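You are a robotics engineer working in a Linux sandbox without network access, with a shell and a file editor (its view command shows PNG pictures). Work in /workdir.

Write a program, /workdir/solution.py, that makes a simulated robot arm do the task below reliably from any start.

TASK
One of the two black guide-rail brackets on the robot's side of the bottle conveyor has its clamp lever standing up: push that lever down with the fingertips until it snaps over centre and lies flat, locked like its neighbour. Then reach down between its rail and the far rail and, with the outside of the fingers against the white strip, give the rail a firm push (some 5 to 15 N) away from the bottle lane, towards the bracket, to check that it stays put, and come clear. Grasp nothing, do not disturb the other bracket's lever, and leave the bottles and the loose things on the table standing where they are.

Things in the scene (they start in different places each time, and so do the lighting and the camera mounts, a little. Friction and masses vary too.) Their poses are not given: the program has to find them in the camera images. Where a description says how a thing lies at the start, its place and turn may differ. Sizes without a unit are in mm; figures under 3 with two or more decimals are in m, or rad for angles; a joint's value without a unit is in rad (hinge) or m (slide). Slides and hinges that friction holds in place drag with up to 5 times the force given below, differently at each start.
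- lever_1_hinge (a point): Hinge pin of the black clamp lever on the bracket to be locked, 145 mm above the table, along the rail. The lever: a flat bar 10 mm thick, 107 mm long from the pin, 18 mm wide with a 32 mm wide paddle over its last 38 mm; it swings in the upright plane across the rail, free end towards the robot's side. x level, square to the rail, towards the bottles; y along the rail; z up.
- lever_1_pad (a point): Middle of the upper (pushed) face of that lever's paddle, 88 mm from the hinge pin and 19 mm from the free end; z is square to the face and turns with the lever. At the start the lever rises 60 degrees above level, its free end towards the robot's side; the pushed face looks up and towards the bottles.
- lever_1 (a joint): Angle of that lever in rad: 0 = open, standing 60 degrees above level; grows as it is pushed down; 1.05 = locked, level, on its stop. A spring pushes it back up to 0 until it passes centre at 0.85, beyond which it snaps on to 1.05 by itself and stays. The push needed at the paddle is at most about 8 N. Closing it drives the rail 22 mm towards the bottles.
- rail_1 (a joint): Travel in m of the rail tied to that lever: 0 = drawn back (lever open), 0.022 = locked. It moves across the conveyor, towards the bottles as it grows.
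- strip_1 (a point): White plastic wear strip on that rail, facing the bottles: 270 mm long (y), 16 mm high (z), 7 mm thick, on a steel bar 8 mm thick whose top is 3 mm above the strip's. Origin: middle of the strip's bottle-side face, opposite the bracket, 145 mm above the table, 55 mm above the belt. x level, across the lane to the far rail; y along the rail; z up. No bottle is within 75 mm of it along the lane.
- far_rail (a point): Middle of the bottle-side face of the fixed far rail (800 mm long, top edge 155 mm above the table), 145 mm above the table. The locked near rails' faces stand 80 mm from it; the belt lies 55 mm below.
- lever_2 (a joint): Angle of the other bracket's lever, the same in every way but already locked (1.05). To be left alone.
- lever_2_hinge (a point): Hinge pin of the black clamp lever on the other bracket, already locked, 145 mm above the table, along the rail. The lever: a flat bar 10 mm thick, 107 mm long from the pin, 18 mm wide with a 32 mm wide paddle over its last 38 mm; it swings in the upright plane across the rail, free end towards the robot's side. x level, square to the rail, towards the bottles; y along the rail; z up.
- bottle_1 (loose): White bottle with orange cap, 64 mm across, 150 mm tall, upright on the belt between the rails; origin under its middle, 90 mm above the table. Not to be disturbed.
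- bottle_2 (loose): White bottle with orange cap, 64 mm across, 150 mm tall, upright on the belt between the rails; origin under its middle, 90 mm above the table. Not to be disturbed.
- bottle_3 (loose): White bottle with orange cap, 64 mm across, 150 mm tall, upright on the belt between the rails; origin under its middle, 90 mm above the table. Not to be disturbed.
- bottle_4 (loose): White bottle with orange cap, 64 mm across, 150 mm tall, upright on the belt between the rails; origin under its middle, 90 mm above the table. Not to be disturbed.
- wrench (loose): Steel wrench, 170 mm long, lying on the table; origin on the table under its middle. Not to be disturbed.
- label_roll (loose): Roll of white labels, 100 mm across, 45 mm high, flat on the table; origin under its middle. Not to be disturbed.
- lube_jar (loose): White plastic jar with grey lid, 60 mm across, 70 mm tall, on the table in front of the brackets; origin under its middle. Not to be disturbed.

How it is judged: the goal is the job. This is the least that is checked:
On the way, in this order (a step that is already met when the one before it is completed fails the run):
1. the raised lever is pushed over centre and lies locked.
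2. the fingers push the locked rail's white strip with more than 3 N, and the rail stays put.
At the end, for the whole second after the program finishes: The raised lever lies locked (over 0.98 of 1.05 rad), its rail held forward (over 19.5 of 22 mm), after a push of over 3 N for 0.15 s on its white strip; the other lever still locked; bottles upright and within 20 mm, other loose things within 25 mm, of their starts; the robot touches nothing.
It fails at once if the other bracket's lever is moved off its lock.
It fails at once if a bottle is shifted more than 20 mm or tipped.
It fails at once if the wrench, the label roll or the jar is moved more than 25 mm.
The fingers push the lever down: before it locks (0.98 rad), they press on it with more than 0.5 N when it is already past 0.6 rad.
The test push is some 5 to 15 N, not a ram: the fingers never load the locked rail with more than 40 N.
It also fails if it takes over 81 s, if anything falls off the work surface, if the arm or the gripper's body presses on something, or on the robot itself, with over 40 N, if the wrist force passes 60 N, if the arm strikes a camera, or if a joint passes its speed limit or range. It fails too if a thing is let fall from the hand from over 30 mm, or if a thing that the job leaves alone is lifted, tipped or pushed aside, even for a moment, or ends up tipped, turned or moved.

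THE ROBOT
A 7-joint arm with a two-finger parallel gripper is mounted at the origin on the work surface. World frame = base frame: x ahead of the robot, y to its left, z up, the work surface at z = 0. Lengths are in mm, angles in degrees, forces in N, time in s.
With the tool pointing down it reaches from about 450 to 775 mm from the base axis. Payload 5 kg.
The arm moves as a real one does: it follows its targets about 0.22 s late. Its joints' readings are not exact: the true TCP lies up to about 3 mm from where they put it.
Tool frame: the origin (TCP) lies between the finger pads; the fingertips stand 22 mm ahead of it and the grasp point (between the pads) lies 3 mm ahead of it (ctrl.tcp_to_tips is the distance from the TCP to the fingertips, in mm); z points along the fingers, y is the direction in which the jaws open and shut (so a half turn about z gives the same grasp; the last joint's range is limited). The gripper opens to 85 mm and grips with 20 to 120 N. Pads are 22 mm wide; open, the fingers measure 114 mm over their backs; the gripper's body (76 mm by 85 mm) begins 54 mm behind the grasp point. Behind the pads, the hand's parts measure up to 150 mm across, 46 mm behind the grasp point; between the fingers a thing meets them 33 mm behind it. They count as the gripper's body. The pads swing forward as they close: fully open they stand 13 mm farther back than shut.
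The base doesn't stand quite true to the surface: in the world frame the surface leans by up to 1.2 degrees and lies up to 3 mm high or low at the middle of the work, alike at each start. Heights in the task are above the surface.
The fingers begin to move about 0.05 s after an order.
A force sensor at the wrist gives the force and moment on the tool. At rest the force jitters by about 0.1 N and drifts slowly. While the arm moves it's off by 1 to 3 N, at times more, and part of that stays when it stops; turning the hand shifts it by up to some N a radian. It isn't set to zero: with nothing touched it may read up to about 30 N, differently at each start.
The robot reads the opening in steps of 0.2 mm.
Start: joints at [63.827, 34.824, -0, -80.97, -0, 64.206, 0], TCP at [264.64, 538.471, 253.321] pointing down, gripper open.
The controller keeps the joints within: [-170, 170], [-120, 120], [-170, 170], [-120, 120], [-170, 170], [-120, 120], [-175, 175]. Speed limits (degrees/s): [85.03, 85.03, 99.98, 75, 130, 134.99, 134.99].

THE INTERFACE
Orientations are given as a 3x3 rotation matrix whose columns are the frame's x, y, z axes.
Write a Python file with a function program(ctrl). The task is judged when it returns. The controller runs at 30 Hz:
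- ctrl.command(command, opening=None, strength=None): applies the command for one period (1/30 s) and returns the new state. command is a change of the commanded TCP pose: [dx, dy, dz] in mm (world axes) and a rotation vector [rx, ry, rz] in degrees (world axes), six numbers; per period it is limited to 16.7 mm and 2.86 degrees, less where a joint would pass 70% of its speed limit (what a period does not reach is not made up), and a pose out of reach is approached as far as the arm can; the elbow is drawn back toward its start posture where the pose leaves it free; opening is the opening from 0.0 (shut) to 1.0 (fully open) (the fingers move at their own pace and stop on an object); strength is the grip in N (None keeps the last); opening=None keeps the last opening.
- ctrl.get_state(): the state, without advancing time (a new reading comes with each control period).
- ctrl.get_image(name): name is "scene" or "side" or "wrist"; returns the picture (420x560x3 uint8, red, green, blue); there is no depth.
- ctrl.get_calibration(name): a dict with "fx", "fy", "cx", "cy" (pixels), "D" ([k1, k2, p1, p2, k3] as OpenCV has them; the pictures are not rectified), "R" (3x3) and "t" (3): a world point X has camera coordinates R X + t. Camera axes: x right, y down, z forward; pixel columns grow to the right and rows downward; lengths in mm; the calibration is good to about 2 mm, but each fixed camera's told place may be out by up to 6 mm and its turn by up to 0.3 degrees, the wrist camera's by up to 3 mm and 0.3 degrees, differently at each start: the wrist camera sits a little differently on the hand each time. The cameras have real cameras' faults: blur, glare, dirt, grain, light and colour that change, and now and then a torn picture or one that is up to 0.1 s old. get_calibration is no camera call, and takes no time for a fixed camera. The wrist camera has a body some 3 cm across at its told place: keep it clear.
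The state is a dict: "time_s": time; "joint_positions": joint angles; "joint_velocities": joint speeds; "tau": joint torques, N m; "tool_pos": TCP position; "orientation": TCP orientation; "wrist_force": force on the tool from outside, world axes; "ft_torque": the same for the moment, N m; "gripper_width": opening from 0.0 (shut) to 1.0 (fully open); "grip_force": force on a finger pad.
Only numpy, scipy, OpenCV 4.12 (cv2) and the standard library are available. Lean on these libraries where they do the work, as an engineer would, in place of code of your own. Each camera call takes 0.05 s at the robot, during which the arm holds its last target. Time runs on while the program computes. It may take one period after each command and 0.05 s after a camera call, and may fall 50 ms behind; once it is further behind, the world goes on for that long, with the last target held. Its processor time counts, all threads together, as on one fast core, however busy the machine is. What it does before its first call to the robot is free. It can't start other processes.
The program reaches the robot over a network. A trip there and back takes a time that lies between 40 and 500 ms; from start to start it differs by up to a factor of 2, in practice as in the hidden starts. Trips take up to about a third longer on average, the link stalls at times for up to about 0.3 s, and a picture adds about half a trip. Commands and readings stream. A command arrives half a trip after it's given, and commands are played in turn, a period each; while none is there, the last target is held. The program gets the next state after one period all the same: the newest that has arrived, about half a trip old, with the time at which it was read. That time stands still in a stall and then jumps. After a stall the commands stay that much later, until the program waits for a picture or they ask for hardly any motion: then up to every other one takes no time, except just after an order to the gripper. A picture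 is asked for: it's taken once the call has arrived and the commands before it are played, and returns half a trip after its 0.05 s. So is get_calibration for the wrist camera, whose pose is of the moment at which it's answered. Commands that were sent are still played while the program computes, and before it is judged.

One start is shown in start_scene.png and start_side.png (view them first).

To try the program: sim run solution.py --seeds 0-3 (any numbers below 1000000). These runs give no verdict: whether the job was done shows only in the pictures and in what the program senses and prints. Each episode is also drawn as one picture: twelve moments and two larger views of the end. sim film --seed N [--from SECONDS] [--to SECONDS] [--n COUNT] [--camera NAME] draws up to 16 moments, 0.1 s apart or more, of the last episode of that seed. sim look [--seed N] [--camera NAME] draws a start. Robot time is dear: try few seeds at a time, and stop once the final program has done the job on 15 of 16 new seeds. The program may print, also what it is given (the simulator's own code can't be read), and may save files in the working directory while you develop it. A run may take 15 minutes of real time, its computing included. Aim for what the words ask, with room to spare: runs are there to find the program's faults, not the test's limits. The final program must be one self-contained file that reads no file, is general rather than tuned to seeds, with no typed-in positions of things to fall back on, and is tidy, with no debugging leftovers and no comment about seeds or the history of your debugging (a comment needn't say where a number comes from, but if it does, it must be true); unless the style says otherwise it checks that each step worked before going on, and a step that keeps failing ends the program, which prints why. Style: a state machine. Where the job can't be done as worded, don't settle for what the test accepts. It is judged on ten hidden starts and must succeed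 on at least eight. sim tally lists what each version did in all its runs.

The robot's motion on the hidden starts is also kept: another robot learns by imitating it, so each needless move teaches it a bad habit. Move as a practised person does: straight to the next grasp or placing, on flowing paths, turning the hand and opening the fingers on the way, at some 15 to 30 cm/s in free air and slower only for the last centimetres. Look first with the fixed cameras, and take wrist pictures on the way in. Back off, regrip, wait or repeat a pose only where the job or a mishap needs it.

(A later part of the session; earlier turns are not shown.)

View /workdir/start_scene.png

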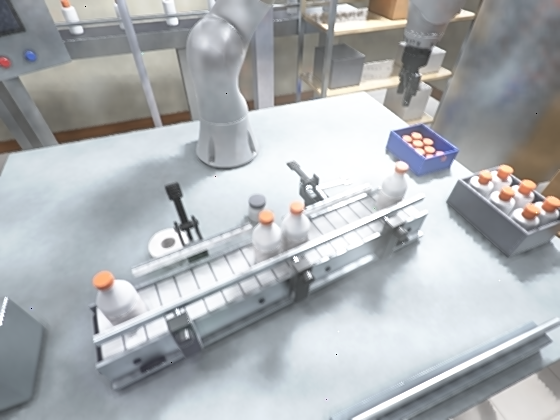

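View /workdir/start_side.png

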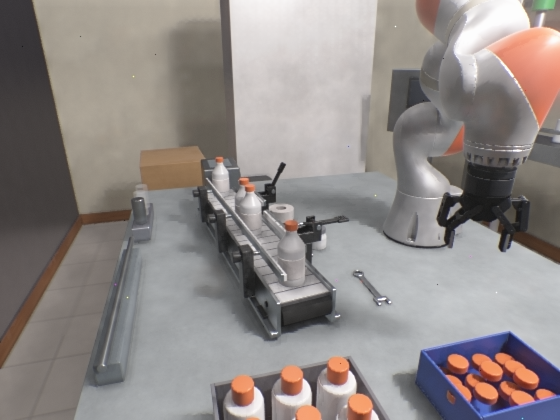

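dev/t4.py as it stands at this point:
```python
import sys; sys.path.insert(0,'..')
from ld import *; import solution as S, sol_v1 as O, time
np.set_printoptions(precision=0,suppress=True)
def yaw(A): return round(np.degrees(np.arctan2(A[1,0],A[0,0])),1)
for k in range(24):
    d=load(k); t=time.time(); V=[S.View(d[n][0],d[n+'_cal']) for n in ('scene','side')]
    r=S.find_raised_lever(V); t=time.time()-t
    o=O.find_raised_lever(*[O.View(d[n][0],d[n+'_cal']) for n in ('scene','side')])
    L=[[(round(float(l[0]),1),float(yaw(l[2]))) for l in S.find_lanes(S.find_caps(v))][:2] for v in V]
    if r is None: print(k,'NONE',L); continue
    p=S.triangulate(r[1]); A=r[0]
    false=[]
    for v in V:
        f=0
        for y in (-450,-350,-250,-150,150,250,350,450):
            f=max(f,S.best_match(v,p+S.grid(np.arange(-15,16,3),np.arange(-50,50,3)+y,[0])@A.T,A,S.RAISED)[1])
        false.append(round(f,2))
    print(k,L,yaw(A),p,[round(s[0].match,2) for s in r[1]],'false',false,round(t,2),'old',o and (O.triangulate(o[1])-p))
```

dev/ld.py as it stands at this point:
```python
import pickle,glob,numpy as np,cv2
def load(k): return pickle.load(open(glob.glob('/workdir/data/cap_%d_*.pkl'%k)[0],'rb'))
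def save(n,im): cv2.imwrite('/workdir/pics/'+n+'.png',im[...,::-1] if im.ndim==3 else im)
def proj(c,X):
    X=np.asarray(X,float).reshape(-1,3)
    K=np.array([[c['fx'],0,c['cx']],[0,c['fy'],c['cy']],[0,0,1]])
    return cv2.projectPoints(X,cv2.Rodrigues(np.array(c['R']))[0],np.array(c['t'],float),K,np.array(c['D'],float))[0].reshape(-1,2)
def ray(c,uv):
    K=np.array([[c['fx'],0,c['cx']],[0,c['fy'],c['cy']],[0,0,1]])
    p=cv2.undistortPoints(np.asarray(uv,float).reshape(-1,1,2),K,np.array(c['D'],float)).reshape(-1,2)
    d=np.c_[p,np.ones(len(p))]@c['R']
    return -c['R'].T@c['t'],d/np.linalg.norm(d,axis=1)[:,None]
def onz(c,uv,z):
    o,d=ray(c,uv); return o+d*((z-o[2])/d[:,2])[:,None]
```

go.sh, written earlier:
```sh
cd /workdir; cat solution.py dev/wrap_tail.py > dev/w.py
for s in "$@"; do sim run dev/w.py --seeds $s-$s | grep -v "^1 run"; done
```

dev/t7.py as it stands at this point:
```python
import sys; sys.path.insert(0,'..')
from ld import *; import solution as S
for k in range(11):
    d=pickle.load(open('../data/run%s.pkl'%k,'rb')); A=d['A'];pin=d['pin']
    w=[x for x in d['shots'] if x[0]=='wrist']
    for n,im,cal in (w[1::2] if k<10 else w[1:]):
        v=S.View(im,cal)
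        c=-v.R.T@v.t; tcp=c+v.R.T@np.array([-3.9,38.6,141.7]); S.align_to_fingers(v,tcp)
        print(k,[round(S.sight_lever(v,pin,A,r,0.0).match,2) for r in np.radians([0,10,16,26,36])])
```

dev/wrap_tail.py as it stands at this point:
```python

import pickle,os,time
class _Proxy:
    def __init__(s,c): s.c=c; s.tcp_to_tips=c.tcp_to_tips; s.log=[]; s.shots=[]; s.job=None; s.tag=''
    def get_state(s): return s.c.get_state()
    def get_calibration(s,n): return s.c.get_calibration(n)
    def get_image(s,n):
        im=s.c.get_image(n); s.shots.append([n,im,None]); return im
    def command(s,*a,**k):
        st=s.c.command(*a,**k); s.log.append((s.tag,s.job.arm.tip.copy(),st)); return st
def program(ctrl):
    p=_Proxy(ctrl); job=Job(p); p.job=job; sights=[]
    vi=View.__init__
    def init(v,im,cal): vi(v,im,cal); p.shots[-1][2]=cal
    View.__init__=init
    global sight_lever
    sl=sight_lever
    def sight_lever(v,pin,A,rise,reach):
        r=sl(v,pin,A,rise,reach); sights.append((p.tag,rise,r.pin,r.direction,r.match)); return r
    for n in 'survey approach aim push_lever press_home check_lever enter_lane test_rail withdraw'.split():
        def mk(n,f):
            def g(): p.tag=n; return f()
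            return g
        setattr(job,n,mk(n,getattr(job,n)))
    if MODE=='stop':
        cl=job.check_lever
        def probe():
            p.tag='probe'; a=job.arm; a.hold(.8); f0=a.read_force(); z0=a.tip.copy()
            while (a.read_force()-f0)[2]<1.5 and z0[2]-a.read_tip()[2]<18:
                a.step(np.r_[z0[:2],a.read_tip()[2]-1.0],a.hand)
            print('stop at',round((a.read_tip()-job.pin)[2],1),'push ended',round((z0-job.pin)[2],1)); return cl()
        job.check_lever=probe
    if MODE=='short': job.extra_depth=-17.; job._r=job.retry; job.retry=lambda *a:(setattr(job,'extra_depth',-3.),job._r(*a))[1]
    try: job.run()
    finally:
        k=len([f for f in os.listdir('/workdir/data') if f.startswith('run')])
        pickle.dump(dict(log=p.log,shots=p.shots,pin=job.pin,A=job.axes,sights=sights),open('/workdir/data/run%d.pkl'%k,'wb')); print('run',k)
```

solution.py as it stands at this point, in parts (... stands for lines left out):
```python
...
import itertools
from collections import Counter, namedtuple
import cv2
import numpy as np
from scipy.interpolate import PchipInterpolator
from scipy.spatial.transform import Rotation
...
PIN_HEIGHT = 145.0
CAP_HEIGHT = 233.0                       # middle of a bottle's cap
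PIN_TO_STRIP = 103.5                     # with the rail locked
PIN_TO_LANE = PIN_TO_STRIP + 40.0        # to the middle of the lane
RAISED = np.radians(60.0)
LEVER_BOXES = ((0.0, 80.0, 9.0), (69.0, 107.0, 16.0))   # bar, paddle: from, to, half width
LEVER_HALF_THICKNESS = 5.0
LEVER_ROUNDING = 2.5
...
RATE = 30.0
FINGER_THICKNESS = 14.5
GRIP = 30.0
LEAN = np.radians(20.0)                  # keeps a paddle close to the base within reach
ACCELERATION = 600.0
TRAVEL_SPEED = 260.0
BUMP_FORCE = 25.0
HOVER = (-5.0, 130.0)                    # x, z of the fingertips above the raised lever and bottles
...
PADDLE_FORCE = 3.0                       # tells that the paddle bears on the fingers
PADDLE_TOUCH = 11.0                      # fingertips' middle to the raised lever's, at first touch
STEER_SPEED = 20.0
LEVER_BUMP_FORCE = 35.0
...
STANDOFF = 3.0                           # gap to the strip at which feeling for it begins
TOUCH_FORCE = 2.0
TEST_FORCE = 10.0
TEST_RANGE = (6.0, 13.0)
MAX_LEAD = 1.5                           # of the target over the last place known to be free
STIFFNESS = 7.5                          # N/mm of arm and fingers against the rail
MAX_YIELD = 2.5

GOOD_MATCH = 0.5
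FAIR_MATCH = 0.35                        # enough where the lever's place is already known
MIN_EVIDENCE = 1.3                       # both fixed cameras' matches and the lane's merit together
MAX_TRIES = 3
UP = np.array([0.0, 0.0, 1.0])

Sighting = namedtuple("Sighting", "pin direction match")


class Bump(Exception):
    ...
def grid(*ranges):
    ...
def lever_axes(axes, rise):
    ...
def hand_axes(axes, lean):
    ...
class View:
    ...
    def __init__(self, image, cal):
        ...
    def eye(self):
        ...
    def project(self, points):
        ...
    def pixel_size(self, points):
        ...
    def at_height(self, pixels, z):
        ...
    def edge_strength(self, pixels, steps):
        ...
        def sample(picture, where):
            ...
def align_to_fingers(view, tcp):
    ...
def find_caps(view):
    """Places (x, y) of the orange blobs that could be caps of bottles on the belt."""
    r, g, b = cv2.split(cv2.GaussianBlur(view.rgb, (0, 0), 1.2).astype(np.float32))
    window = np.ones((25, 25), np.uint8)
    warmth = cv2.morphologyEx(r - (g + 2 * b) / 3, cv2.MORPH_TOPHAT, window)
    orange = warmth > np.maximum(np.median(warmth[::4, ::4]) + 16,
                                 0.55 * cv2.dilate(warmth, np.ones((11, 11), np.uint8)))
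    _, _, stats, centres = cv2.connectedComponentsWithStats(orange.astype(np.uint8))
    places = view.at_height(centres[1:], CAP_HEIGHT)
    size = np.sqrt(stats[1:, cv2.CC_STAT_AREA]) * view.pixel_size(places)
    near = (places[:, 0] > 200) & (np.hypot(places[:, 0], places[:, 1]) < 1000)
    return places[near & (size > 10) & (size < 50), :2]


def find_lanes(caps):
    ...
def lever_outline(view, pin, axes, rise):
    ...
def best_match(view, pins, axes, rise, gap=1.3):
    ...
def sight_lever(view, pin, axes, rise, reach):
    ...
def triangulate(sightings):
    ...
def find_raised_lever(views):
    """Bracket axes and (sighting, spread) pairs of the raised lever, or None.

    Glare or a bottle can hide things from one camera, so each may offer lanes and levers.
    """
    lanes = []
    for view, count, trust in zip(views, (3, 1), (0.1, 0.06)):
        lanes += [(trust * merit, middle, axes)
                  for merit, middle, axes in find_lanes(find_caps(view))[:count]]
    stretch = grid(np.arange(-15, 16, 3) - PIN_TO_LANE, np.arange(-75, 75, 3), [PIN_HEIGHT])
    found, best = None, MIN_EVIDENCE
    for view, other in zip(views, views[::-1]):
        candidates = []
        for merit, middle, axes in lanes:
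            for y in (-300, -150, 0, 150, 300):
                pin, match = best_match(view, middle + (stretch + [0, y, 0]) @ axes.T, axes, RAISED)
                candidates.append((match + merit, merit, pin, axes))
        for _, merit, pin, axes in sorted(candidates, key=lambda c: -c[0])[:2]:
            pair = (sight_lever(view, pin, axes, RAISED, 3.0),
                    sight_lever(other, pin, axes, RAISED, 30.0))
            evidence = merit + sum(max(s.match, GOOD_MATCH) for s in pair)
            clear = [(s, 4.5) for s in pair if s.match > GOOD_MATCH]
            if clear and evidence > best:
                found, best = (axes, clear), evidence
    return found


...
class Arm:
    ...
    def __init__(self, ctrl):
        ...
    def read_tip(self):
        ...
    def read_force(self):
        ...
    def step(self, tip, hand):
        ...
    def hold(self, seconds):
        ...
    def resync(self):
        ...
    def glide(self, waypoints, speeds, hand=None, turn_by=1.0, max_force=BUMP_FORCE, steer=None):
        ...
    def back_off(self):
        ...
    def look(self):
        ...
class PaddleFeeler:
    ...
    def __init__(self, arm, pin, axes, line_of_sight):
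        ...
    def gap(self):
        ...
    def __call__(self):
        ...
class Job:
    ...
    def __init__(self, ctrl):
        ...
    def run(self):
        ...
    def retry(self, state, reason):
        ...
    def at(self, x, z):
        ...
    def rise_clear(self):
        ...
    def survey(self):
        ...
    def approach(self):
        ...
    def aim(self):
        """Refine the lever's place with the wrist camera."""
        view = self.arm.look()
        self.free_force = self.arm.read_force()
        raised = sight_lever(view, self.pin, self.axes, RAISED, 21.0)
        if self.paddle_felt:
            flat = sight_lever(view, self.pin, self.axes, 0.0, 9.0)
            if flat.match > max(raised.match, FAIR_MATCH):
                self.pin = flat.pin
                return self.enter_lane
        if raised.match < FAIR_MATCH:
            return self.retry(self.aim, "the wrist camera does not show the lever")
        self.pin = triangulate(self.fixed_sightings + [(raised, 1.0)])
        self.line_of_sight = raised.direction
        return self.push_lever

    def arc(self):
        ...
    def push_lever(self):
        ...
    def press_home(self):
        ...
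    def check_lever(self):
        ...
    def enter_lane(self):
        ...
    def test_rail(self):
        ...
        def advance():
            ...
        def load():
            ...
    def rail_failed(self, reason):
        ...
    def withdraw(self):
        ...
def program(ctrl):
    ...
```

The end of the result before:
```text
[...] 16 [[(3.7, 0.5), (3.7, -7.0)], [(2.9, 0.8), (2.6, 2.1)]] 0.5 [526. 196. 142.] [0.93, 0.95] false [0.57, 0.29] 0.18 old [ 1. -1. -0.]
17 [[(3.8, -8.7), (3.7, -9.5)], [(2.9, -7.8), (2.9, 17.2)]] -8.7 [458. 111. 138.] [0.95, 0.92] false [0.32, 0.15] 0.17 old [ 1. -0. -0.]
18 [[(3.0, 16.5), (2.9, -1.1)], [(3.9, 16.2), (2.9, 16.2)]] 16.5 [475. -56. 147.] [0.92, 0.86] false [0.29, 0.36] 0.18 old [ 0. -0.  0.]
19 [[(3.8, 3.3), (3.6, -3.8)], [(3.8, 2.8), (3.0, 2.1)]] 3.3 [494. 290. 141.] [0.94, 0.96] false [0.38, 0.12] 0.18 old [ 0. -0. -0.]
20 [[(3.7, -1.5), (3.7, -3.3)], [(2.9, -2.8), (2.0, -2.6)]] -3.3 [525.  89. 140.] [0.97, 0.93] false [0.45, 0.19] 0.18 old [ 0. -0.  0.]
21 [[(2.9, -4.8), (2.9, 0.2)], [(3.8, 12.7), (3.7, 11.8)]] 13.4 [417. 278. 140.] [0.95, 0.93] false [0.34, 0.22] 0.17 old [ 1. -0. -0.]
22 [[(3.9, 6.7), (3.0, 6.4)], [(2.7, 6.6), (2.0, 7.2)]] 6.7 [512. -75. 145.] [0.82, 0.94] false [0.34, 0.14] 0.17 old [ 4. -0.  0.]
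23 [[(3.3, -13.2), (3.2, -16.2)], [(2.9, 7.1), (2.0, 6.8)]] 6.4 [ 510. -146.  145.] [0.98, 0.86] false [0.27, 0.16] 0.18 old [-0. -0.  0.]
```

```bash
cd /workdir; python3 - <<'E'
s=open('solution.py').read()
def rep(a,b):
    global s
    assert s.count(a)==1,a
    s=s.replace(a,b)
rep('''    return places[near & (size > 10) & (size < 50), :2]
''','''    places = places[near & (size > 10) & (size < 50), :2]
    crowd = np.sum(np.linalg.norm(places[:, None] - places, axis=2) < 125, axis=1)
    return places[crowd <= 3]            # those in crates and bins stand in crowds
''')
rep('''GOOD_MATCH = 0.5
FAIR_MATCH = 0.35 ''','''GOOD_MATCH = 0.68
FAIR_MATCH = 0.45 ''')
rep('''MIN_EVIDENCE = 1.3                       # both fixed cameras' matches and the lane's merit together
''','')
rep("None, MIN_EVIDENCE","None, 0.0")
rep("raised = sight_lever(view, self.pin, self.axes, RAISED, 21.0)","raised = sight_lever(view, self.pin, self.axes, RAISED, 36.0)")
open('solution.py','w').write(s)
E
cd dev; python3 t4.py | cut -c1-170; cat > t7.py <<'E'
import sys; sys.path.insert(0,'..')
from ld import *; import solution as S, sol_v1 as O
np.set_printoptions(precision=1,suppress=True)
for k in range(11):
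    d=pickle.load(open('../data/run%s.pkl'%k,'rb')); A=d['A'];pin=d['pin']
    w=[x for x in d['shots'] if x[0]=='wrist']
    def mk(M,x):
        v=M.View(x[1],x[2]); M.align_to_fingers(v,v.eye+v.R.T@np.array([-3.9,38.6,141.7])); return v
    a=S.sight_lever(mk(S,w[0]),pin,A,S.RAISED,36); b=O.sight_lever(mk(O,w[0]),pin,A,S.RAISED,21)
    print(k,round(a.match,2),A.T@(a.pin-b.pin),'flat-on-raised',round(S.sight_lever(mk(S,w[0]),pin,A,0,9).match,2),end=' ')
    for x in (w[1::2] if k<10 else w[1:]):
        print([round(S.sight_lever(mk(S,x),pin,A,r,0.).match,2) for r in np.radians([0,12,19,27,36])],end='')
    print()
cal=load(5)['scene_cal']; blank=S.View(np.full((420,560,3),128,np.uint8),load(5)['side_cal']); o=[]
for s in range(300,372):
    v=S.View(cv2.imread('../data/look/scene_%d.png'%s)[...,::-1].copy(),cal); r=S.find_raised_lever([v,blank])
    o.append((s,r and round(r[1][0][0].match,2)))
print('scene only',o)
blank=S.View(np.full((420,560,3),128,np.uint8),cal)
for k in range(24):
    d=load(k); V=[S.View(d[n][0],d[n+'_cal']) for n in ('scene','side')]; r0=S.find_raised_lever(V); r=S.find_raised_lever([blank,V[1]])
    print(k,r and r0[0].T@(S.triangulate(r[1])-S.triangulate(r0[1])),end='; ')
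E
python3 t7.py
```

```text
0 [[(3.6, -10.0), (2.9, -10.7)], [(2.8, -8.8), (2.6, 19.8)]] -10.0 [ 453. -143.  145.] [0.93, 0.99] false [0.38, 0.15] 0.19 old [ 0. -1. -0.]
1 [[(3.0, 19.7), (2.0, 19.7)], [(3.8, 19.7), (3.0, 19.1)]] 19.7 [514. -43. 142.] [0.98, 0.94] false [0.23, 0.39] 0.19 old [ 1.  1. -0.]
2 [[(3.9, -16.5), (3.0, -16.2)], [(2.9, -15.4), (2.0, -15.5)]] -16.5 [ 476. -229.  144.] [0.92, 0.99] false [0.42, 0.64] 0.16 old [ 1. -0. -1.]
3 [[(3.7, -6.6), (2.7, -6.8)], [(2.9, -6.0), (2.0, -5.6)]] -6.6 [ 485. -218.  147.] [0.99, 0.93] false [0.29, 0.2] 0.17 old [ 1. -0. -1.]
4 [[(3.0, 14.2), (2.6, 9.2)], [(2.9, 13.2), (2.8, 13.5)]] 14.2 [528. -63. 143.] [0.9, 0.98] false [0.24, 0.2] 0.16 old [ 0.  1. -0.]
5 [[(3.8, -17.2), (2.9, -17.5)], [(3.0, -15.5), (2.7, 36.5)]] -17.2 [601. 171. 139.] [0.89, 0.92] false [0.41, 0.58] 0.14 old [ 1. -1. -0.]
6 [[(3.8, -0.6), (3.0, -1.1)], [(2.7, -0.8), (2.0, -1.5)]] -0.6 [481. 237. 140.] [0.97, 0.95] false [0.39, 0.2] 0.17 old [ 1. -0.  0.]
7 [[(3.7, -10.6), (3.0, -9.9)], [(2.7, -9.3), (2.0, -4.2)]] -10.6 [ 503. -146.  146.] [0.94, 0.98] false [0.27, 0.33] 0.16 old [ 1.  0. -0.]
8 [[(3.5, -3.4), (2.8, -2.4)], [(3.0, -3.7), (2.0, -3.6)]] -3.4 [537. 194. 141.] [0.91, 0.91] false [0.46, 0.19] 0.15 old [ 1. -0. -0.]
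9 [[(3.6, -4.9), (2.9, -5.8)], [(3.0, -3.4), (2.0, -3.4)]] -4.9 [520.  80. 140.] [0.93, 0.96] false [0.3, 0.23] 0.18 old [-0. -0.  0.]
10 [[(3.9, -7.0), (2.9, -7.1)], [(2.9, -6.2), (2.0, -6.3)]] -7.0 [ 444. -248.  144.] [0.94, 0.99] false [0.38, 0.18] 0.18 old [ 1.  0. -0.]
11 [[(3.8, -8.3), (2.8, -8.0)], [(3.0, -7.7), (2.0, -7.6)]] -8.3 [550. 238. 142.] [0.91, 0.94] false [0.48, 0.2] 0.15 old [ 1. -1. -0.]
12 [[(3.8, 1.7), (2.8, 2.0)], [(2.9, 1.3), (2.5, 11.3)]] 1.7 [482. 144. 141.] [0.97, 0.92] false [0.31, 0.19] 0.17 old None
13 [[(3.9, 8.1), (2.9, 8.0)], [(3.9, 8.1), (2.9, 8.1)]] 8.1 [ 529. -121.  145.] [0.88, 0.89] false [0.25, 0.14] 0.16 old [ 1. -0.  0.]
14 [[(3.9, 3.3), (3.0, 2.9)], [(2.8, 3.4), (2.0, 3.9)]] 3.3 [478.  79. 145.] [0.97, 0.93] false [0.43, 0.2] 0.18 old [ 1.  0. -0.]
15 [[(3.9, 4.7), (2.9, 2.9)], [(2.9, 5.1), (2.0, 5.3)]] 4.7 [ 461. -238.  144.] [0.88, 0.97] false [0.27, 0.1] 0.18 old [ 0. -0. -0.]
16 [[(3.6, 0.3), (2.7, -0.2)], [(2.9, 0.8), (2.6, 2.1)]] 0.3 [525. 196. 142.] [0.93, 0.95] false [0.54, 0.29] 0.17 old [ 1. -1. -0.]
17 [[(3.8, -8.7), (2.9, -8.5)], [(2.9, -7.8), (2.0, -7.6)]] -8.7 [458. 111. 138.] [0.95, 0.92] false [0.32, 0.15] 0.17 old [ 1. -0. -0.]
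18 [[(3.0, 16.5), (2.8, 13.6)], [(3.9, 16.2), (2.9, 16.2)]] 16.5 [475. -56. 147.] [0.92, 0.86] false [0.29, 0.36] 0.18 old [ 0. -0.  0.]
19 [[(3.0, 2.7), (2.0, 2.8)], [(3.8, 2.8), (3.0, 2.1)]] 2.7 [494. 289. 141.] [0.93, 0.96] false [0.38, 0.13] 0.17 old [ 0.  0. -0.]
20 [[(3.7, -3.3), (2.9, -3.8)], [(2.9, -2.8), (2.0, -2.6)]] -3.3 [525.  89. 140.] [0.97, 0.93] false [0.45, 0.19] 0.16 old [ 0. -0.  0.]
21 [[(2.9, 13.4), (2.0, 13.1)], [(3.8, 12.7), (3.7, 11.8)]] 13.4 [417. 278. 140.] [0.95, 0.93] false [0.34, 0.22] 0.2 old [ 1. -0. -0.]
22 [[(3.9, 6.7), (3.0, 6.4)], [(2.7, 6.6), (2.0, 7.2)]] 6.7 [512. -75. 145.] [0.82, 0.94] false [0.34, 0.14] 0.18 old [ 4. -0.  0.]
23 [[(2.9, 6.4), (2.0, 23.0)], [(2.9, 7.1), (2.0, 6.8)]] 6.4 [ 510. -146.  145.] [0.98, 0.86] false [0.27, 0.16] 0.19 old [-0. -0.  0.]
0 0.93 [-0.1  0.3 -0.1] flat-on-raised 0.13 [0.98, 0.16, 0.07, 0.04, 0.13]
1 0.91 [-0.4  0.2  0.1] flat-on-raised 0.12 [0.8, 0.42, 0.18, 0.17, 0.16]
2 0.93 [0. 0. 0.] flat-on-raised 0.24 [0.93, 0.55, 0.18, 0.08, 0.0]
3 0.94 [-0.3 -0.1  0.1] flat-on-raised 0.12 [0.95, 0.58, 0.02, 0.0, -0.03]
4 0.85 [-0.3 -0.   0.1] flat-on-raised 0.15 [0.96, 0.28, 0.14, -0.0, -0.04]
5 0.94 [-0.2 -0.1  0.2] flat-on-raised 0.17 [0.73, 0.64, 0.22, 0.12, 0.02]
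6 0.96 [ 0.1  0.3 -0.2] flat-on-raised 0.13 [0.98, 0.61, 0.02, 0.0, -0.02]
7 0.88 [-0.2 -0.1  0.2] flat-on-raised 0.1 [0.77, 0.47, 0.2, 0.16, 0.15]
8 0.95 [0. 0. 0.] flat-on-raised 0.11 [0.87, 0.61, 0.15, 0.02, -0.02]
9 0.97 [-0.2 -0.1  0.2] flat-on-raised 0.08 [0.21, 0.94, 0.77, 0.44, 0.12][0.96, 0.59, 0.14, 0.11, 0.08]
10 0.98 [-0.4  0.2  0.1] flat-on-raised 0.12 [0.25, 0.96, 0.86, 0.26, 0.11][0.98, 0.62, 0.13, 0.08, 0.07]
scene only [(300, 0.89), (301, 0.87), (302, 0.93), (303, 0.9), (304, 0.94), (305, 0.94), (306, 0.91), (307, 0.96), (308, 0.92), (309, 0.93), (310, 0.92), (311, 0.94), (312, 0.9), (313, 0.91), (314, 0.89), (315, 0.91), (316, 0.93), (317, 0.9), (318, 0.89), (319, 0.92), (320, 0.95), (321, 0.91), (322, 0.89), (323, 0.94), (324, 0.95), (325, 0.92), (326, 0.87), (327, 0.93), (328, 0.92), (329, 0.93), (330, 0.92), (331, 0.87), (332, 0.93), (333, 0.94), (334, 0.89), (335, 0.95), (336, 0.87), (337, 0.91), (338, 0.91), (339, 0.93), (340, 0.85), (341, 0.96), (342, 0.95), (343, 0.92), (344, 0.89), (345, 0.91), (346, 0.92), (347, 0.92), (348, 0.94), (349, 0.93), (350, 0.91), (351, 0.87), (352, 0.92), (353, 0.95), (354, 0.91), (355, 0.91), (356, 0.93), (357, 0.92), (358, 0.92), (359, 0.91), (360, 0.92), (361, 0.89), (362, 0.92), (363, 0.94), (364, 0.92), (365, 0.93), (366, 0.92), (367, 0.92), (368, 0.94), (369, 0.95), (370, 0.94), (371, 0.93)]
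0 [ 6.5 20.4  0.1]; 1 [ 5.8 10.   2.6]; 2 [ 2.6 28.9  1.5]; 3 [ -6.  -26.   -2.2]; 4 None; 5 [-0.7 33.8  6.1]; 6 [ 6.4 17.7  4.6]; 7 [ 1.9  2.8 -0.7]; 8 [-2.4  4.9  3.8]; 9 [15.  45.5  5.4]; 10 [2.3 8.4 0.6]; 11 [ 5.6 19.3  3.3]; 12 [ 1.1 10.5  4.3]; 13 [-1.1 -0.8  0.3]; 14 [-1.1  0.9  0.5]; 15 [ 5.6 12.4  0.9]; 16 [ 2.4 13.1  2.8]; 17 [ 8.7 36.9  6.9]; 18 [ 3.7  0.3 -1.6]; 19 [11.6 21.   4.4]; 20 [ 9.  30.3  5. ]; 21 [10.1 13.3  5.1]; 22 [-1.6 -1.7  0.2]; 23 [ 5.8  7.6 -0.4];
```

```bash
cd /workdir; python3 - <<'E'
s=open('solution.py').read()
s=s.replace("RAISED, 36.0)","RAISED, 48.0)")
a='''            return self.retry(self.aim, "the wrist camera does not show the lever")
'''
assert a in s
s=s.replace(a,'''            # The fingers may hide it, so look again from a little way along the rail.
            self.pin = self.pin - 25 * self.axes[:, 1]
            return self.retry(self.approach, "the wrist camera does not show the lever")
''')
open('solution.py','w').write(s)
t=open('dev/wrap_tail.py').read()
t=t.replace("im=s.c.get_image(n);","im=s.c.get_image(n); im=im*0+128 if MODE=='blind' and n=='scene' else im;")
open('dev/wrap_tail.py','w').write(t)
E
cd dev; MODE=blind bash go.sh 9; bash go.sh 203 359; python3 an.py 11 12 13
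```

```text
seed 9: ran (24.97 s, 0.1 s of it while the program computed)
  peaks (forces smoothed over 0.04 s; joint_speed as a share of its limit): {'wrist_N': 13.42, 'joint_speed': 0.38}
  printed:
    Trying again: the fingers missed the lever.
    Trying again: the wrist camera does not show the lever.
    Lever locked; its rail stayed put under 11.9 N.
    run 11
seed 9 drawn, picture: /workdir/pics/film_47_9.png
seed 203: ran (15.74 s, 0.15 s of it while the program computed)
  peaks (forces smoothed over 0.04 s; joint_speed as a share of its limit): {'wrist_N': 12.17, 'joint_speed': 0.43}
  printed:
    Lever locked; its rail stayed put under 11.1 N.
    run 12
seed 203 drawn, picture: /workdir/pics/film_48_203.png
seed 359: ran (16.07 s, 0.18 s of it while the program computed)
  peaks (forces smoothed over 0.04 s; joint_speed as a share of its limit): {'wrist_N': 12.05, 'joint_speed': 0.43}
  printed:
    Lever locked; its rail stayed put under 10.6 N.
    run 13
seed 359 drawn, picture: /workdir/pics/film_49_359.png
run 11 pin [519.8  74.5 134.5] yaw -3.4 q4min -98 q6max 93 appro 1.4 aim 3.7 push_ 4.6 check 7.1 enter 16.3 test_ 18.0 withd 21.9
    sur1 [   0.8 -221.4   11.2] 0.00; sur1 [  34.2 -223.3  -13.4] 0.14; aim1 [63.2 28.4  1.7] 0.52; che0 [58.2 28.6 -5.3] 0.23; che0 [58.6 28.8 -5.6] 0.15; che0 [60.2 24.5 -4.3] 0.01; che0 [58.8 27.1 -5.0] 0.01; che0 [60.2 25.8 -4.9] 0.05; aim1 [60.5 17.7 -1.6] 0.44; aim1 [ 7.2  6.8 16.2] 0.70; che0 [ 0.2 -1.8  0.7] 0.84; che0 [ 1.0  2.8 -1.7] 0.56; che0 [ 0.9  2.8 -1.8] 0.26; che0 [-1.7 -0.6  1.1] 0.02; che0 [ 0.7  2.7 -1.9] 0.04;
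    lever peak 12.7 first [-28.3  26.0  27.8] last [-82.5   0.1  37.4] lowest 12.4
    strip touch [114.8  -0.0  -6.0] peak [12.0  0.5 -6.5] cmd [113.6   0.0  -6.0] act [114.3   0.0  -5.9] t>5N 0.90
run 12 pin [484.5 140.5 138.2] yaw 1.7 q4min -101 q6max 86 appro 1.4 aim 3.6 push_ 4.4 check 6.7 enter 8.3 test_ 10.1 withd 12.7
    sur1 [12.1 -4.0  8.0] 0.91; sur1 [-5.5  4.5  3.5] 0.97; aim1 [1.2 0.8 2.0] 0.91; che0 [-0.8 -0.2  0.4] 0.94; che0 [ 1.1  2.7 -1.8] 0.52; che0 [ 1.1  2.7 -1.8] 0.00; che0 [ 0.6 -1.3  0.4] 0.03; che0 [-2.3  1.6  0.1] -0.01;
    lever peak 12.2 first [-35.3   1.2  80.8] last [-82.8   0.2  36.9] lowest 16.1
    strip touch [118.0  -0.0  -6.0] peak [11.1  0.3 -5.2] cmd [116.8  -0.0  -6.0] act [117.6   0.0  -5.9] t>5N 0.90
run 13 pin [475.8 -60.6 141.8] yaw 16.4 q4min -106 q6max 84 appro 1.2 aim 4.1 push_ 5.0 check 7.3 enter 8.8 test_ 10.6 withd 13.1
    sur1 [-7.7  8.2  3.3] 0.92; sur1 [1.6 1.3 2.1] 0.86; aim1 [2.4 2.0 5.1] 0.75; che0 [-1.2 -0.9  0.9] 0.94; che0 [ 1.6  2.4 -1.8] 0.50; che0 [ 1.5  2.4 -1.9] -0.05; che0 [-0.1 -2.2  1.2] 0.03; che0 [-1.3 -0.2  0.7] 0.03;
    lever peak 10.7 first [-36.1   2.3  82.7] last [-83.0   0.2  36.8] lowest 16.1
    strip touch [117.6   0.0  -6.0] peak [11.0 -0.4 -5.6] cmd [116.4   0.0  -6.0] act [117.2  -0.0  -5.9] t>5N 0.83
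```

```bash
cd /workdir; sed -i 's/^FAIR_MATCH = 0.45 /FAIR_MATCH = 0.6  /' solution.py; sed -n 44,58p solution.py; cd dev; MODE=blind bash go.sh 9; python3 an.py 14 14 | head -4; cd ..; sim run solution.py --seeds 1000-1003
```

```text
# The test push.
STANDOFF = 3.0                           # gap to the strip at which feeling for it begins
TOUCH_FORCE = 2.0
TEST_FORCE = 10.0
TEST_RANGE = (6.0, 13.0)
MAX_LEAD = 1.5                           # of the target over the last place known to be free
STIFFNESS = 7.5                          # N/mm of arm and fingers against the rail
MAX_YIELD = 2.5

GOOD_MATCH = 0.68
FAIR_MATCH = 0.6                         # enough where the lever's place is already known
MAX_TRIES = 3
UP = np.array([0.0, 0.0, 1.0])

Sighting = namedtuple("Sighting", "pin direction match")
seed 9: ran (18.94 s, 0.1 s of it while the program computed)
  peaks (forces smoothed over 0.04 s; joint_speed as a share of its limit): {'wrist_N': 12.78, 'joint_speed': 0.38}
  printed:
    Trying again: the wrist camera does not show the lever.
    Trying again: the wrist camera does not show the lever.
    Lever locked; its rail stayed put under 11.4 N.
    run 14
seed 9 drawn, picture: /workdir/pics/film_50_9.png
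run 14 pin [517.3  75.8 137.4] yaw -3.4 q4min -98 q6max 91 appro 1.4 aim 3.7 push_ 7.2 check 9.5 enter 11.2 test_ 12.9 withd 15.9
    sur1 [   3.3 -222.6    8.3] 0.00; sur1 [  36.7 -224.5  -16.3] 0.14; aim1 [65.7 27.2 -1.2] 0.52; aim1 [12.4  9.2 20.9] 0.47; aim1 [ 6.2  6.0 14.3] 0.74; che0 [-1.8 -1.2  1.2] 0.96; che0 [ 0.5  2.6 -1.4] 0.47; che0 [-0.3  2.3 -1.0] 0.21; che0 [ 0.8  2.7 -1.8] 0.04; che0 [ 0.7  2.7 -1.9] -0.02;
    lever peak 12.5 first [-33.7  -0.2  78.6] last [-82.5   0.1  37.3] lowest 16.1
    strip touch [117.3   0.0  -6.0] peak [11.6 -0.4 -5.7] cmd [116.1   0.0  -6.0] act [116.8  -0.0  -5.9] t>5N 0.90
seed 1000: ran (16.91 s, 0.17 s of it while the program computed)
  peaks (forces smoothed over 0.04 s; joint_speed as a share of its limit): {'wrist_N': 11.68, 'joint_speed': 0.38}
  printed:
    Lever locked; its rail stayed put under 10.7 N.
seed 1001: ran (16.31 s, 0.17 s of it while the program computed)
  peaks (forces smoothed over 0.04 s; joint_speed as a share of its limit): {'wrist_N': 11.87, 'joint_speed': 0.43}
  printed:
    Lever locked; its rail stayed put under 10.7 N.
seed 1002: ran (15.78 s, 0.17 s of it while the program computed)
  peaks (forces smoothed over 0.04 s; joint_speed as a share of its limit): {'wrist_N': 12.12, 'joint_speed': 0.44}
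  printed:
    Lever locked; its rail stayed put under 10.8 N.
seed 1003: ran (15.97 s, 0.19 s of it while the program computed)
  peaks (forces smoothed over 0.04 s; joint_speed as a share of its limit): {'wrist_N': 11.02, 'joint_speed': 0.39}
  printed:
    Lever locked; its rail stayed put under 9.7 N.
seed 1000 drawn, picture: /workdir/pics/film_54_1000.png
seed 1001 drawn, picture: /workdir/pics/film_54_1001.png
seed 1002 drawn, picture: /workdir/pics/film_54_1002.png
seed 1003 drawn, picture: /workdir/pics/film_54_1003.png
4 run
```

```bash
cd /workdir; sim run solution.py --seeds 1004-1009 | grep -v "printed:"
```

```text
seed 1004: ran (16.12 s, 0.16 s of it while the program computed)
  peaks (forces smoothed over 0.04 s; joint_speed as a share of its limit): {'wrist_N': 12.47, 'joint_speed': 0.43}
    Lever locked; its rail stayed put under 10.8 N.
seed 1005: ran (14.39 s, 0.17 s of it while the program computed)
  peaks (forces smoothed over 0.04 s; joint_speed as a share of its limit): {'wrist_N': 11.49, 'joint_speed': 0.41}
    Lever locked; its rail stayed put under 10.3 N.
seed 1006: ran (16.71 s, 0.17 s of it while the program computed)
  peaks (forces smoothed over 0.04 s; joint_speed as a share of its limit): {'wrist_N': 11.54, 'joint_speed': 0.37}
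    Lever locked; its rail stayed put under 10.5 N.
seed 1007: ran (14.92 s, 0.17 s of it while the program computed)
  peaks (forces smoothed over 0.04 s; joint_speed as a share of its limit): {'wrist_N': 11.92, 'joint_speed': 0.43}
    Lever locked; its rail stayed put under 10.7 N.
seed 1008: ran (15.3 s, 0.17 s of it while the program computed)
  peaks (forces smoothed over 0.04 s; joint_speed as a share of its limit): {'wrist_N': 11.16, 'joint_speed': 0.51}
    Lever locked; its rail stayed put under 10.1 N.
seed 1009: ran (14.44 s, 0.17 s of it while the program computed)
  peaks (forces smoothed over 0.04 s; joint_speed as a share of its limit): {'wrist_N': 11.73, 'joint_speed': 0.43}
    Lever locked; its rail stayed put under 10.3 N.
seed 1004 drawn, picture: /workdir/pics/film_60_1004.png
seed 1005 drawn, picture: /workdir/pics/film_60_1005.png
seed 1006 drawn, picture: /workdir/pics/film_60_1006.png
seed 1007 drawn, picture: /workdir/pics/film_60_1007.png
seed 1008 drawn, picture: /workdir/pics/film_60_1008.png
seed 1009 drawn, picture: /workdir/pics/film_60_1009.png
6 run
```

```bash
cd /workdir; sim run solution.py --seeds 1010-1015 | grep -v "printed:"; python3 -c "
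import cv2,glob,numpy as np
o=[]
for s in range(1000,1016):
    im=cv2.imread(glob.glob('pics/film_*_%d.png'%s)[0]); 
    o.append(np.hstack([im[0:225,0:300],im[450:675,900:1200],cv2.resize(im[675:,:600],(300,225),interpolation=cv2.INTER_AREA)]))
cv2.imwrite('pics/z.png',np.vstack([np.hstack(o[i:i+2]) for i in range(0,16,2)]))"; sim tally | tail -8; python3 -m pyflakes solution.py 2>&1 | head -3
```

View /workdir/pics/z.png

```text
seed 1010: ran (14.43 s, 0.17 s of it while the program computed)
  peaks (forces smoothed over 0.04 s; joint_speed as a share of its limit): {'wrist_N': 11.87, 'joint_speed': 0.46}
    Lever locked; its rail stayed put under 10.6 N.
seed 1011: ran (15.17 s, 0.17 s of it while the program computed)
  peaks (forces smoothed over 0.04 s; joint_speed as a share of its limit): {'wrist_N': 11.27, 'joint_speed': 0.41}
    Lever locked; its rail stayed put under 10.2 N.
seed 1012: ran (15.14 s, 0.17 s of it while the program computed)
  peaks (forces smoothed over 0.04 s; joint_speed as a share of its limit): {'wrist_N': 11.46, 'joint_speed': 0.41}
    Lever locked; its rail stayed put under 10.2 N.
seed 1013: ran (17.04 s, 0.17 s of it while the program computed)
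  peaks (forces smoothed over 0.04 s; joint_speed as a share of its limit): {'wrist_N': 11.67, 'joint_speed': 0.38}
    Lever locked; its rail stayed put under 10.7 N.
seed 1014: ran (14.7 s, 0.16 s of it while the program computed)
  peaks (forces smoothed over 0.04 s; joint_speed as a share of its limit): {'wrist_N': 12.09, 'joint_speed': 0.4}
    Lever locked; its rail stayed put under 10.6 N.
seed 1015: ran (16.07 s, 0.18 s of it while the program computed)
  peaks (forces smoothed over 0.04 s; joint_speed as a share of its limit): {'wrist_N': 12.3, 'joint_speed': 0.37}
    Lever locked; its rail stayed put under 11.0 N.
seed 1010 drawn, picture: /workdir/pics/film_66_1010.png
seed 1011 drawn, picture: /workdir/pics/film_66_1011.png
seed 1012 drawn, picture: /workdir/pics/film_66_1012.png
seed 1013 drawn, picture: /workdir/pics/film_66_1013.png
seed 1014 drawn, picture: /workdir/pics/film_66_1014.png
seed 1015 drawn, picture: /workdir/pics/film_66_1015.png
6 run
version 7, dev/w.py: 1 runs, on seeds 7; peak wrist force 12 N, highest fall 0 mm, largest shift of a thing to be left alone 0 mm
version 8, solution.py: 4 runs, on seeds 100-103; peak wrist force 12 N, highest fall 0 mm, largest shift of a thing to be left alone 0 mm
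version 9, solution.py: 4 runs, on seeds 200-203; peak wrist force 12 N, highest fall 0 mm, largest shift of a thing to be left alone 0 mm
version 10, dev/cap.py: 11 runs, on seeds 301,314,316,326,330,335-336,341,347,359,364; peak wrist force 0 N, highest fall 0 mm, largest shift of a thing to be left alone 0 mm
version 11, dev/w.py: 1 runs, on seeds 9; peak wrist force 13 N, highest fall 0 mm, largest shift of a thing to be left alone 0 mm
version 12, dev/w.py: 2 runs, on seeds 203,359; peak wrist force 12 N, highest fall 0 mm, largest shift of a thing to be left alone 0 mm
version 13, dev/w.py: 1 runs, on seeds 9; peak wrist force 13 N, highest fall 0 mm, largest shift of a thing to be left alone 0 mm
version 14, solution.py as it stands: 16 runs, on seeds 1000-1015; peak wrist force 12 N, highest fall 0 mm, largest shift of a thing to be left alone 0 mm
```

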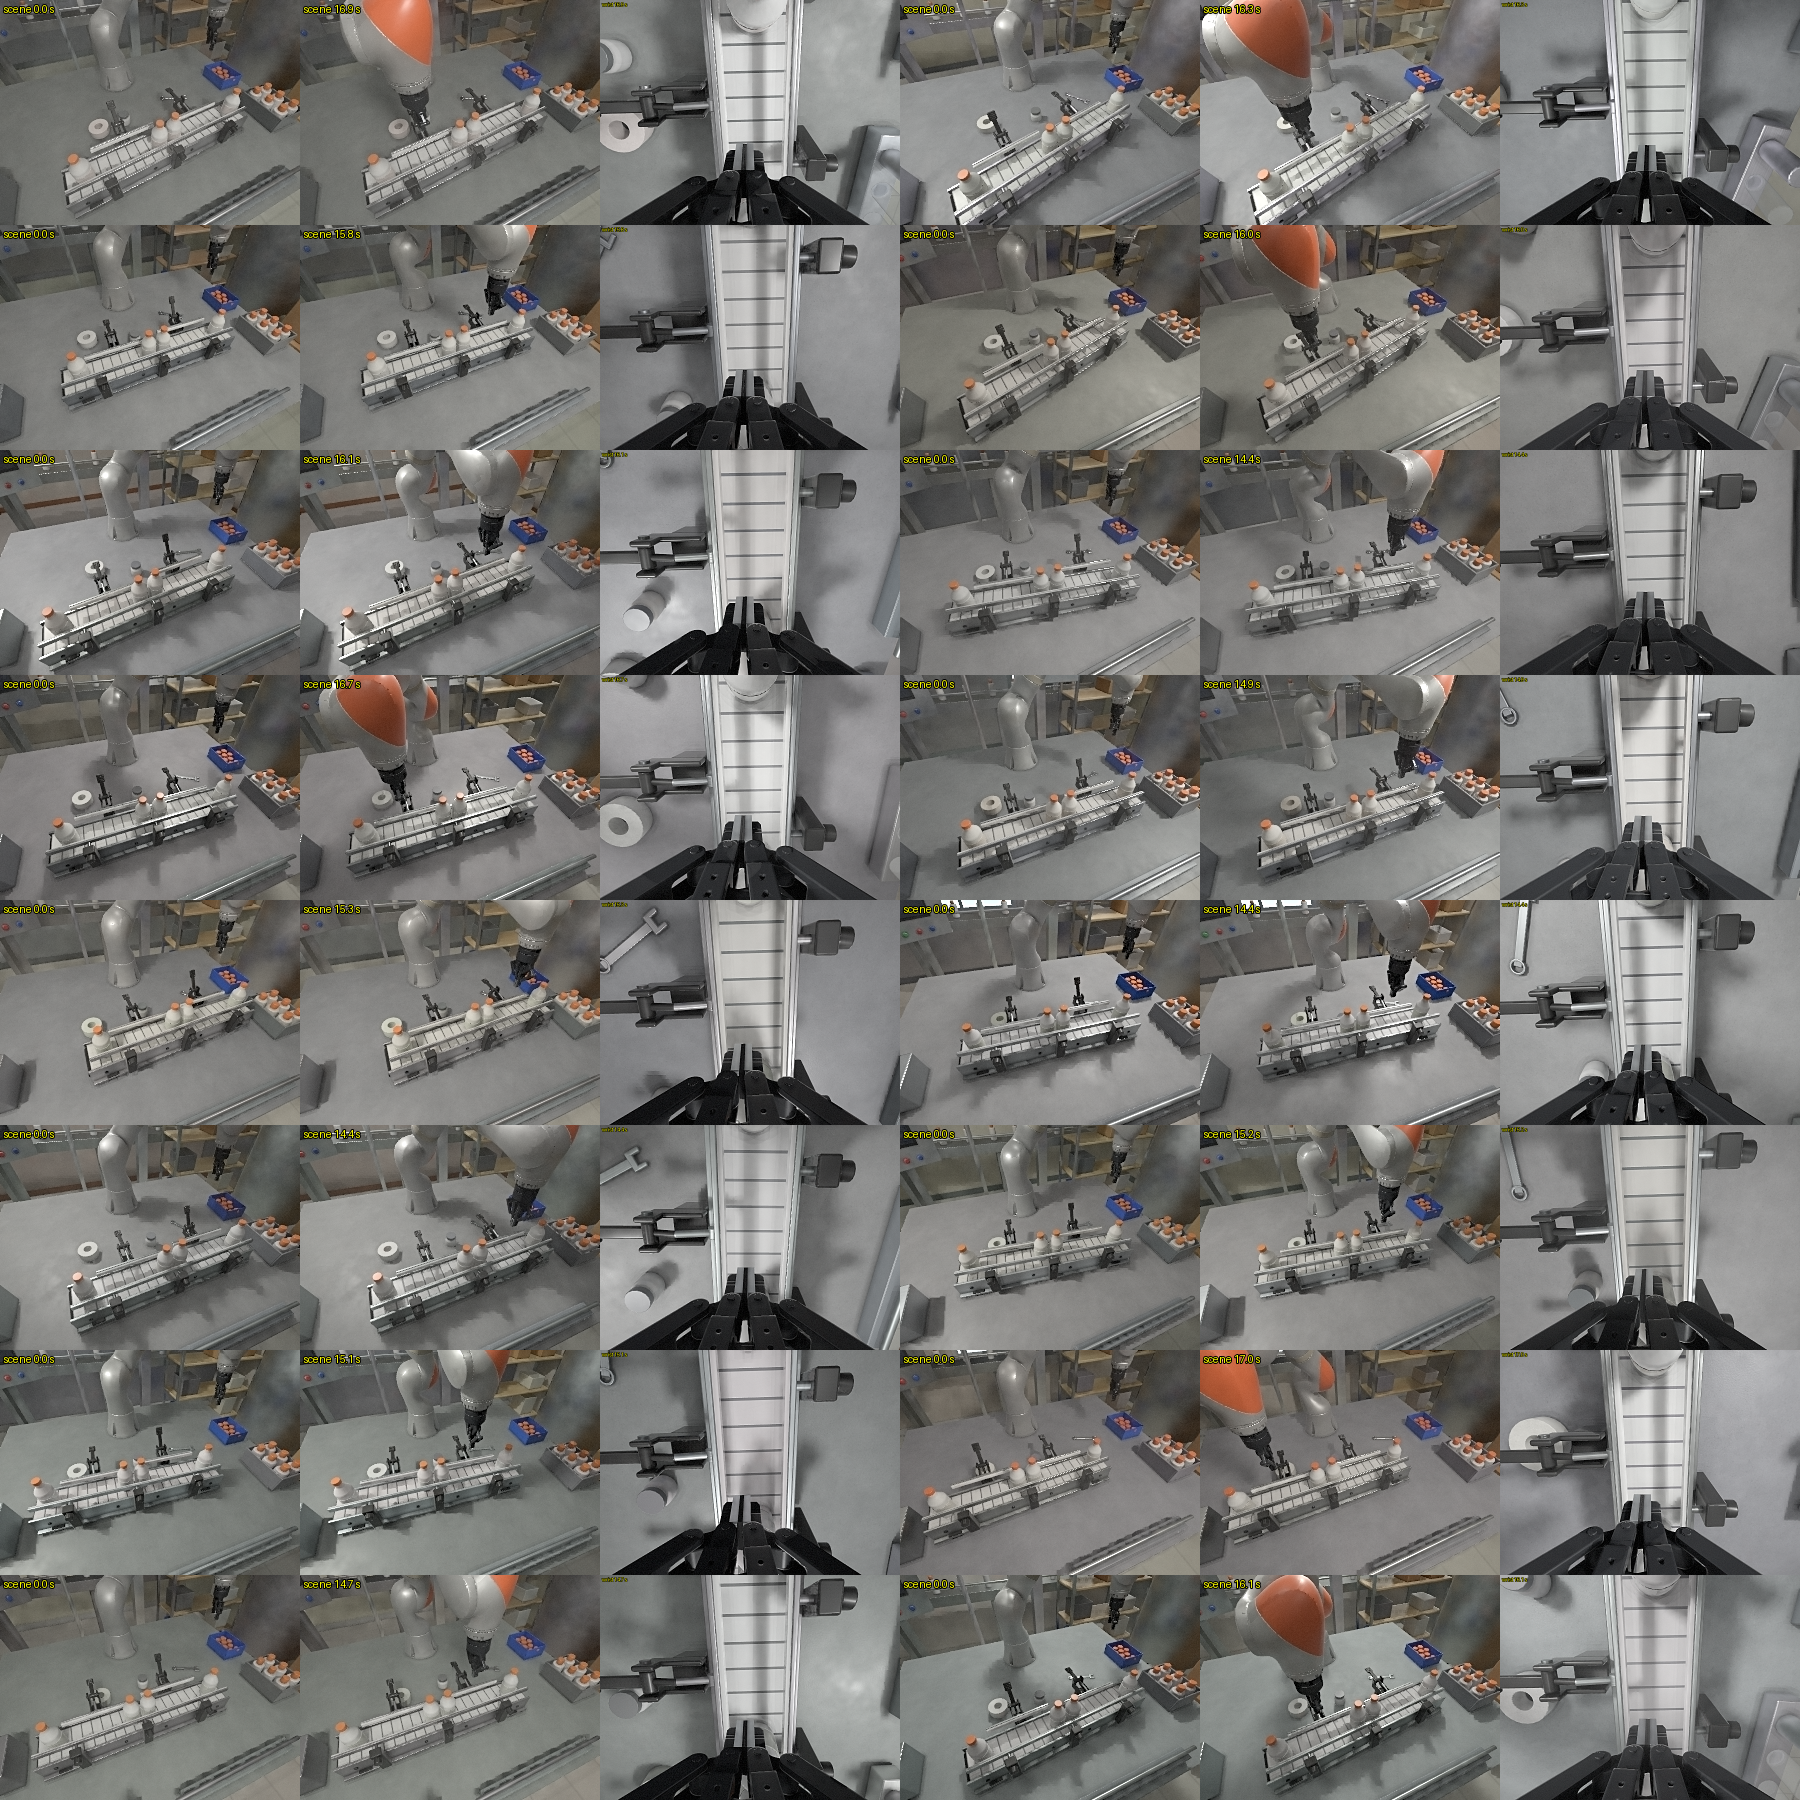

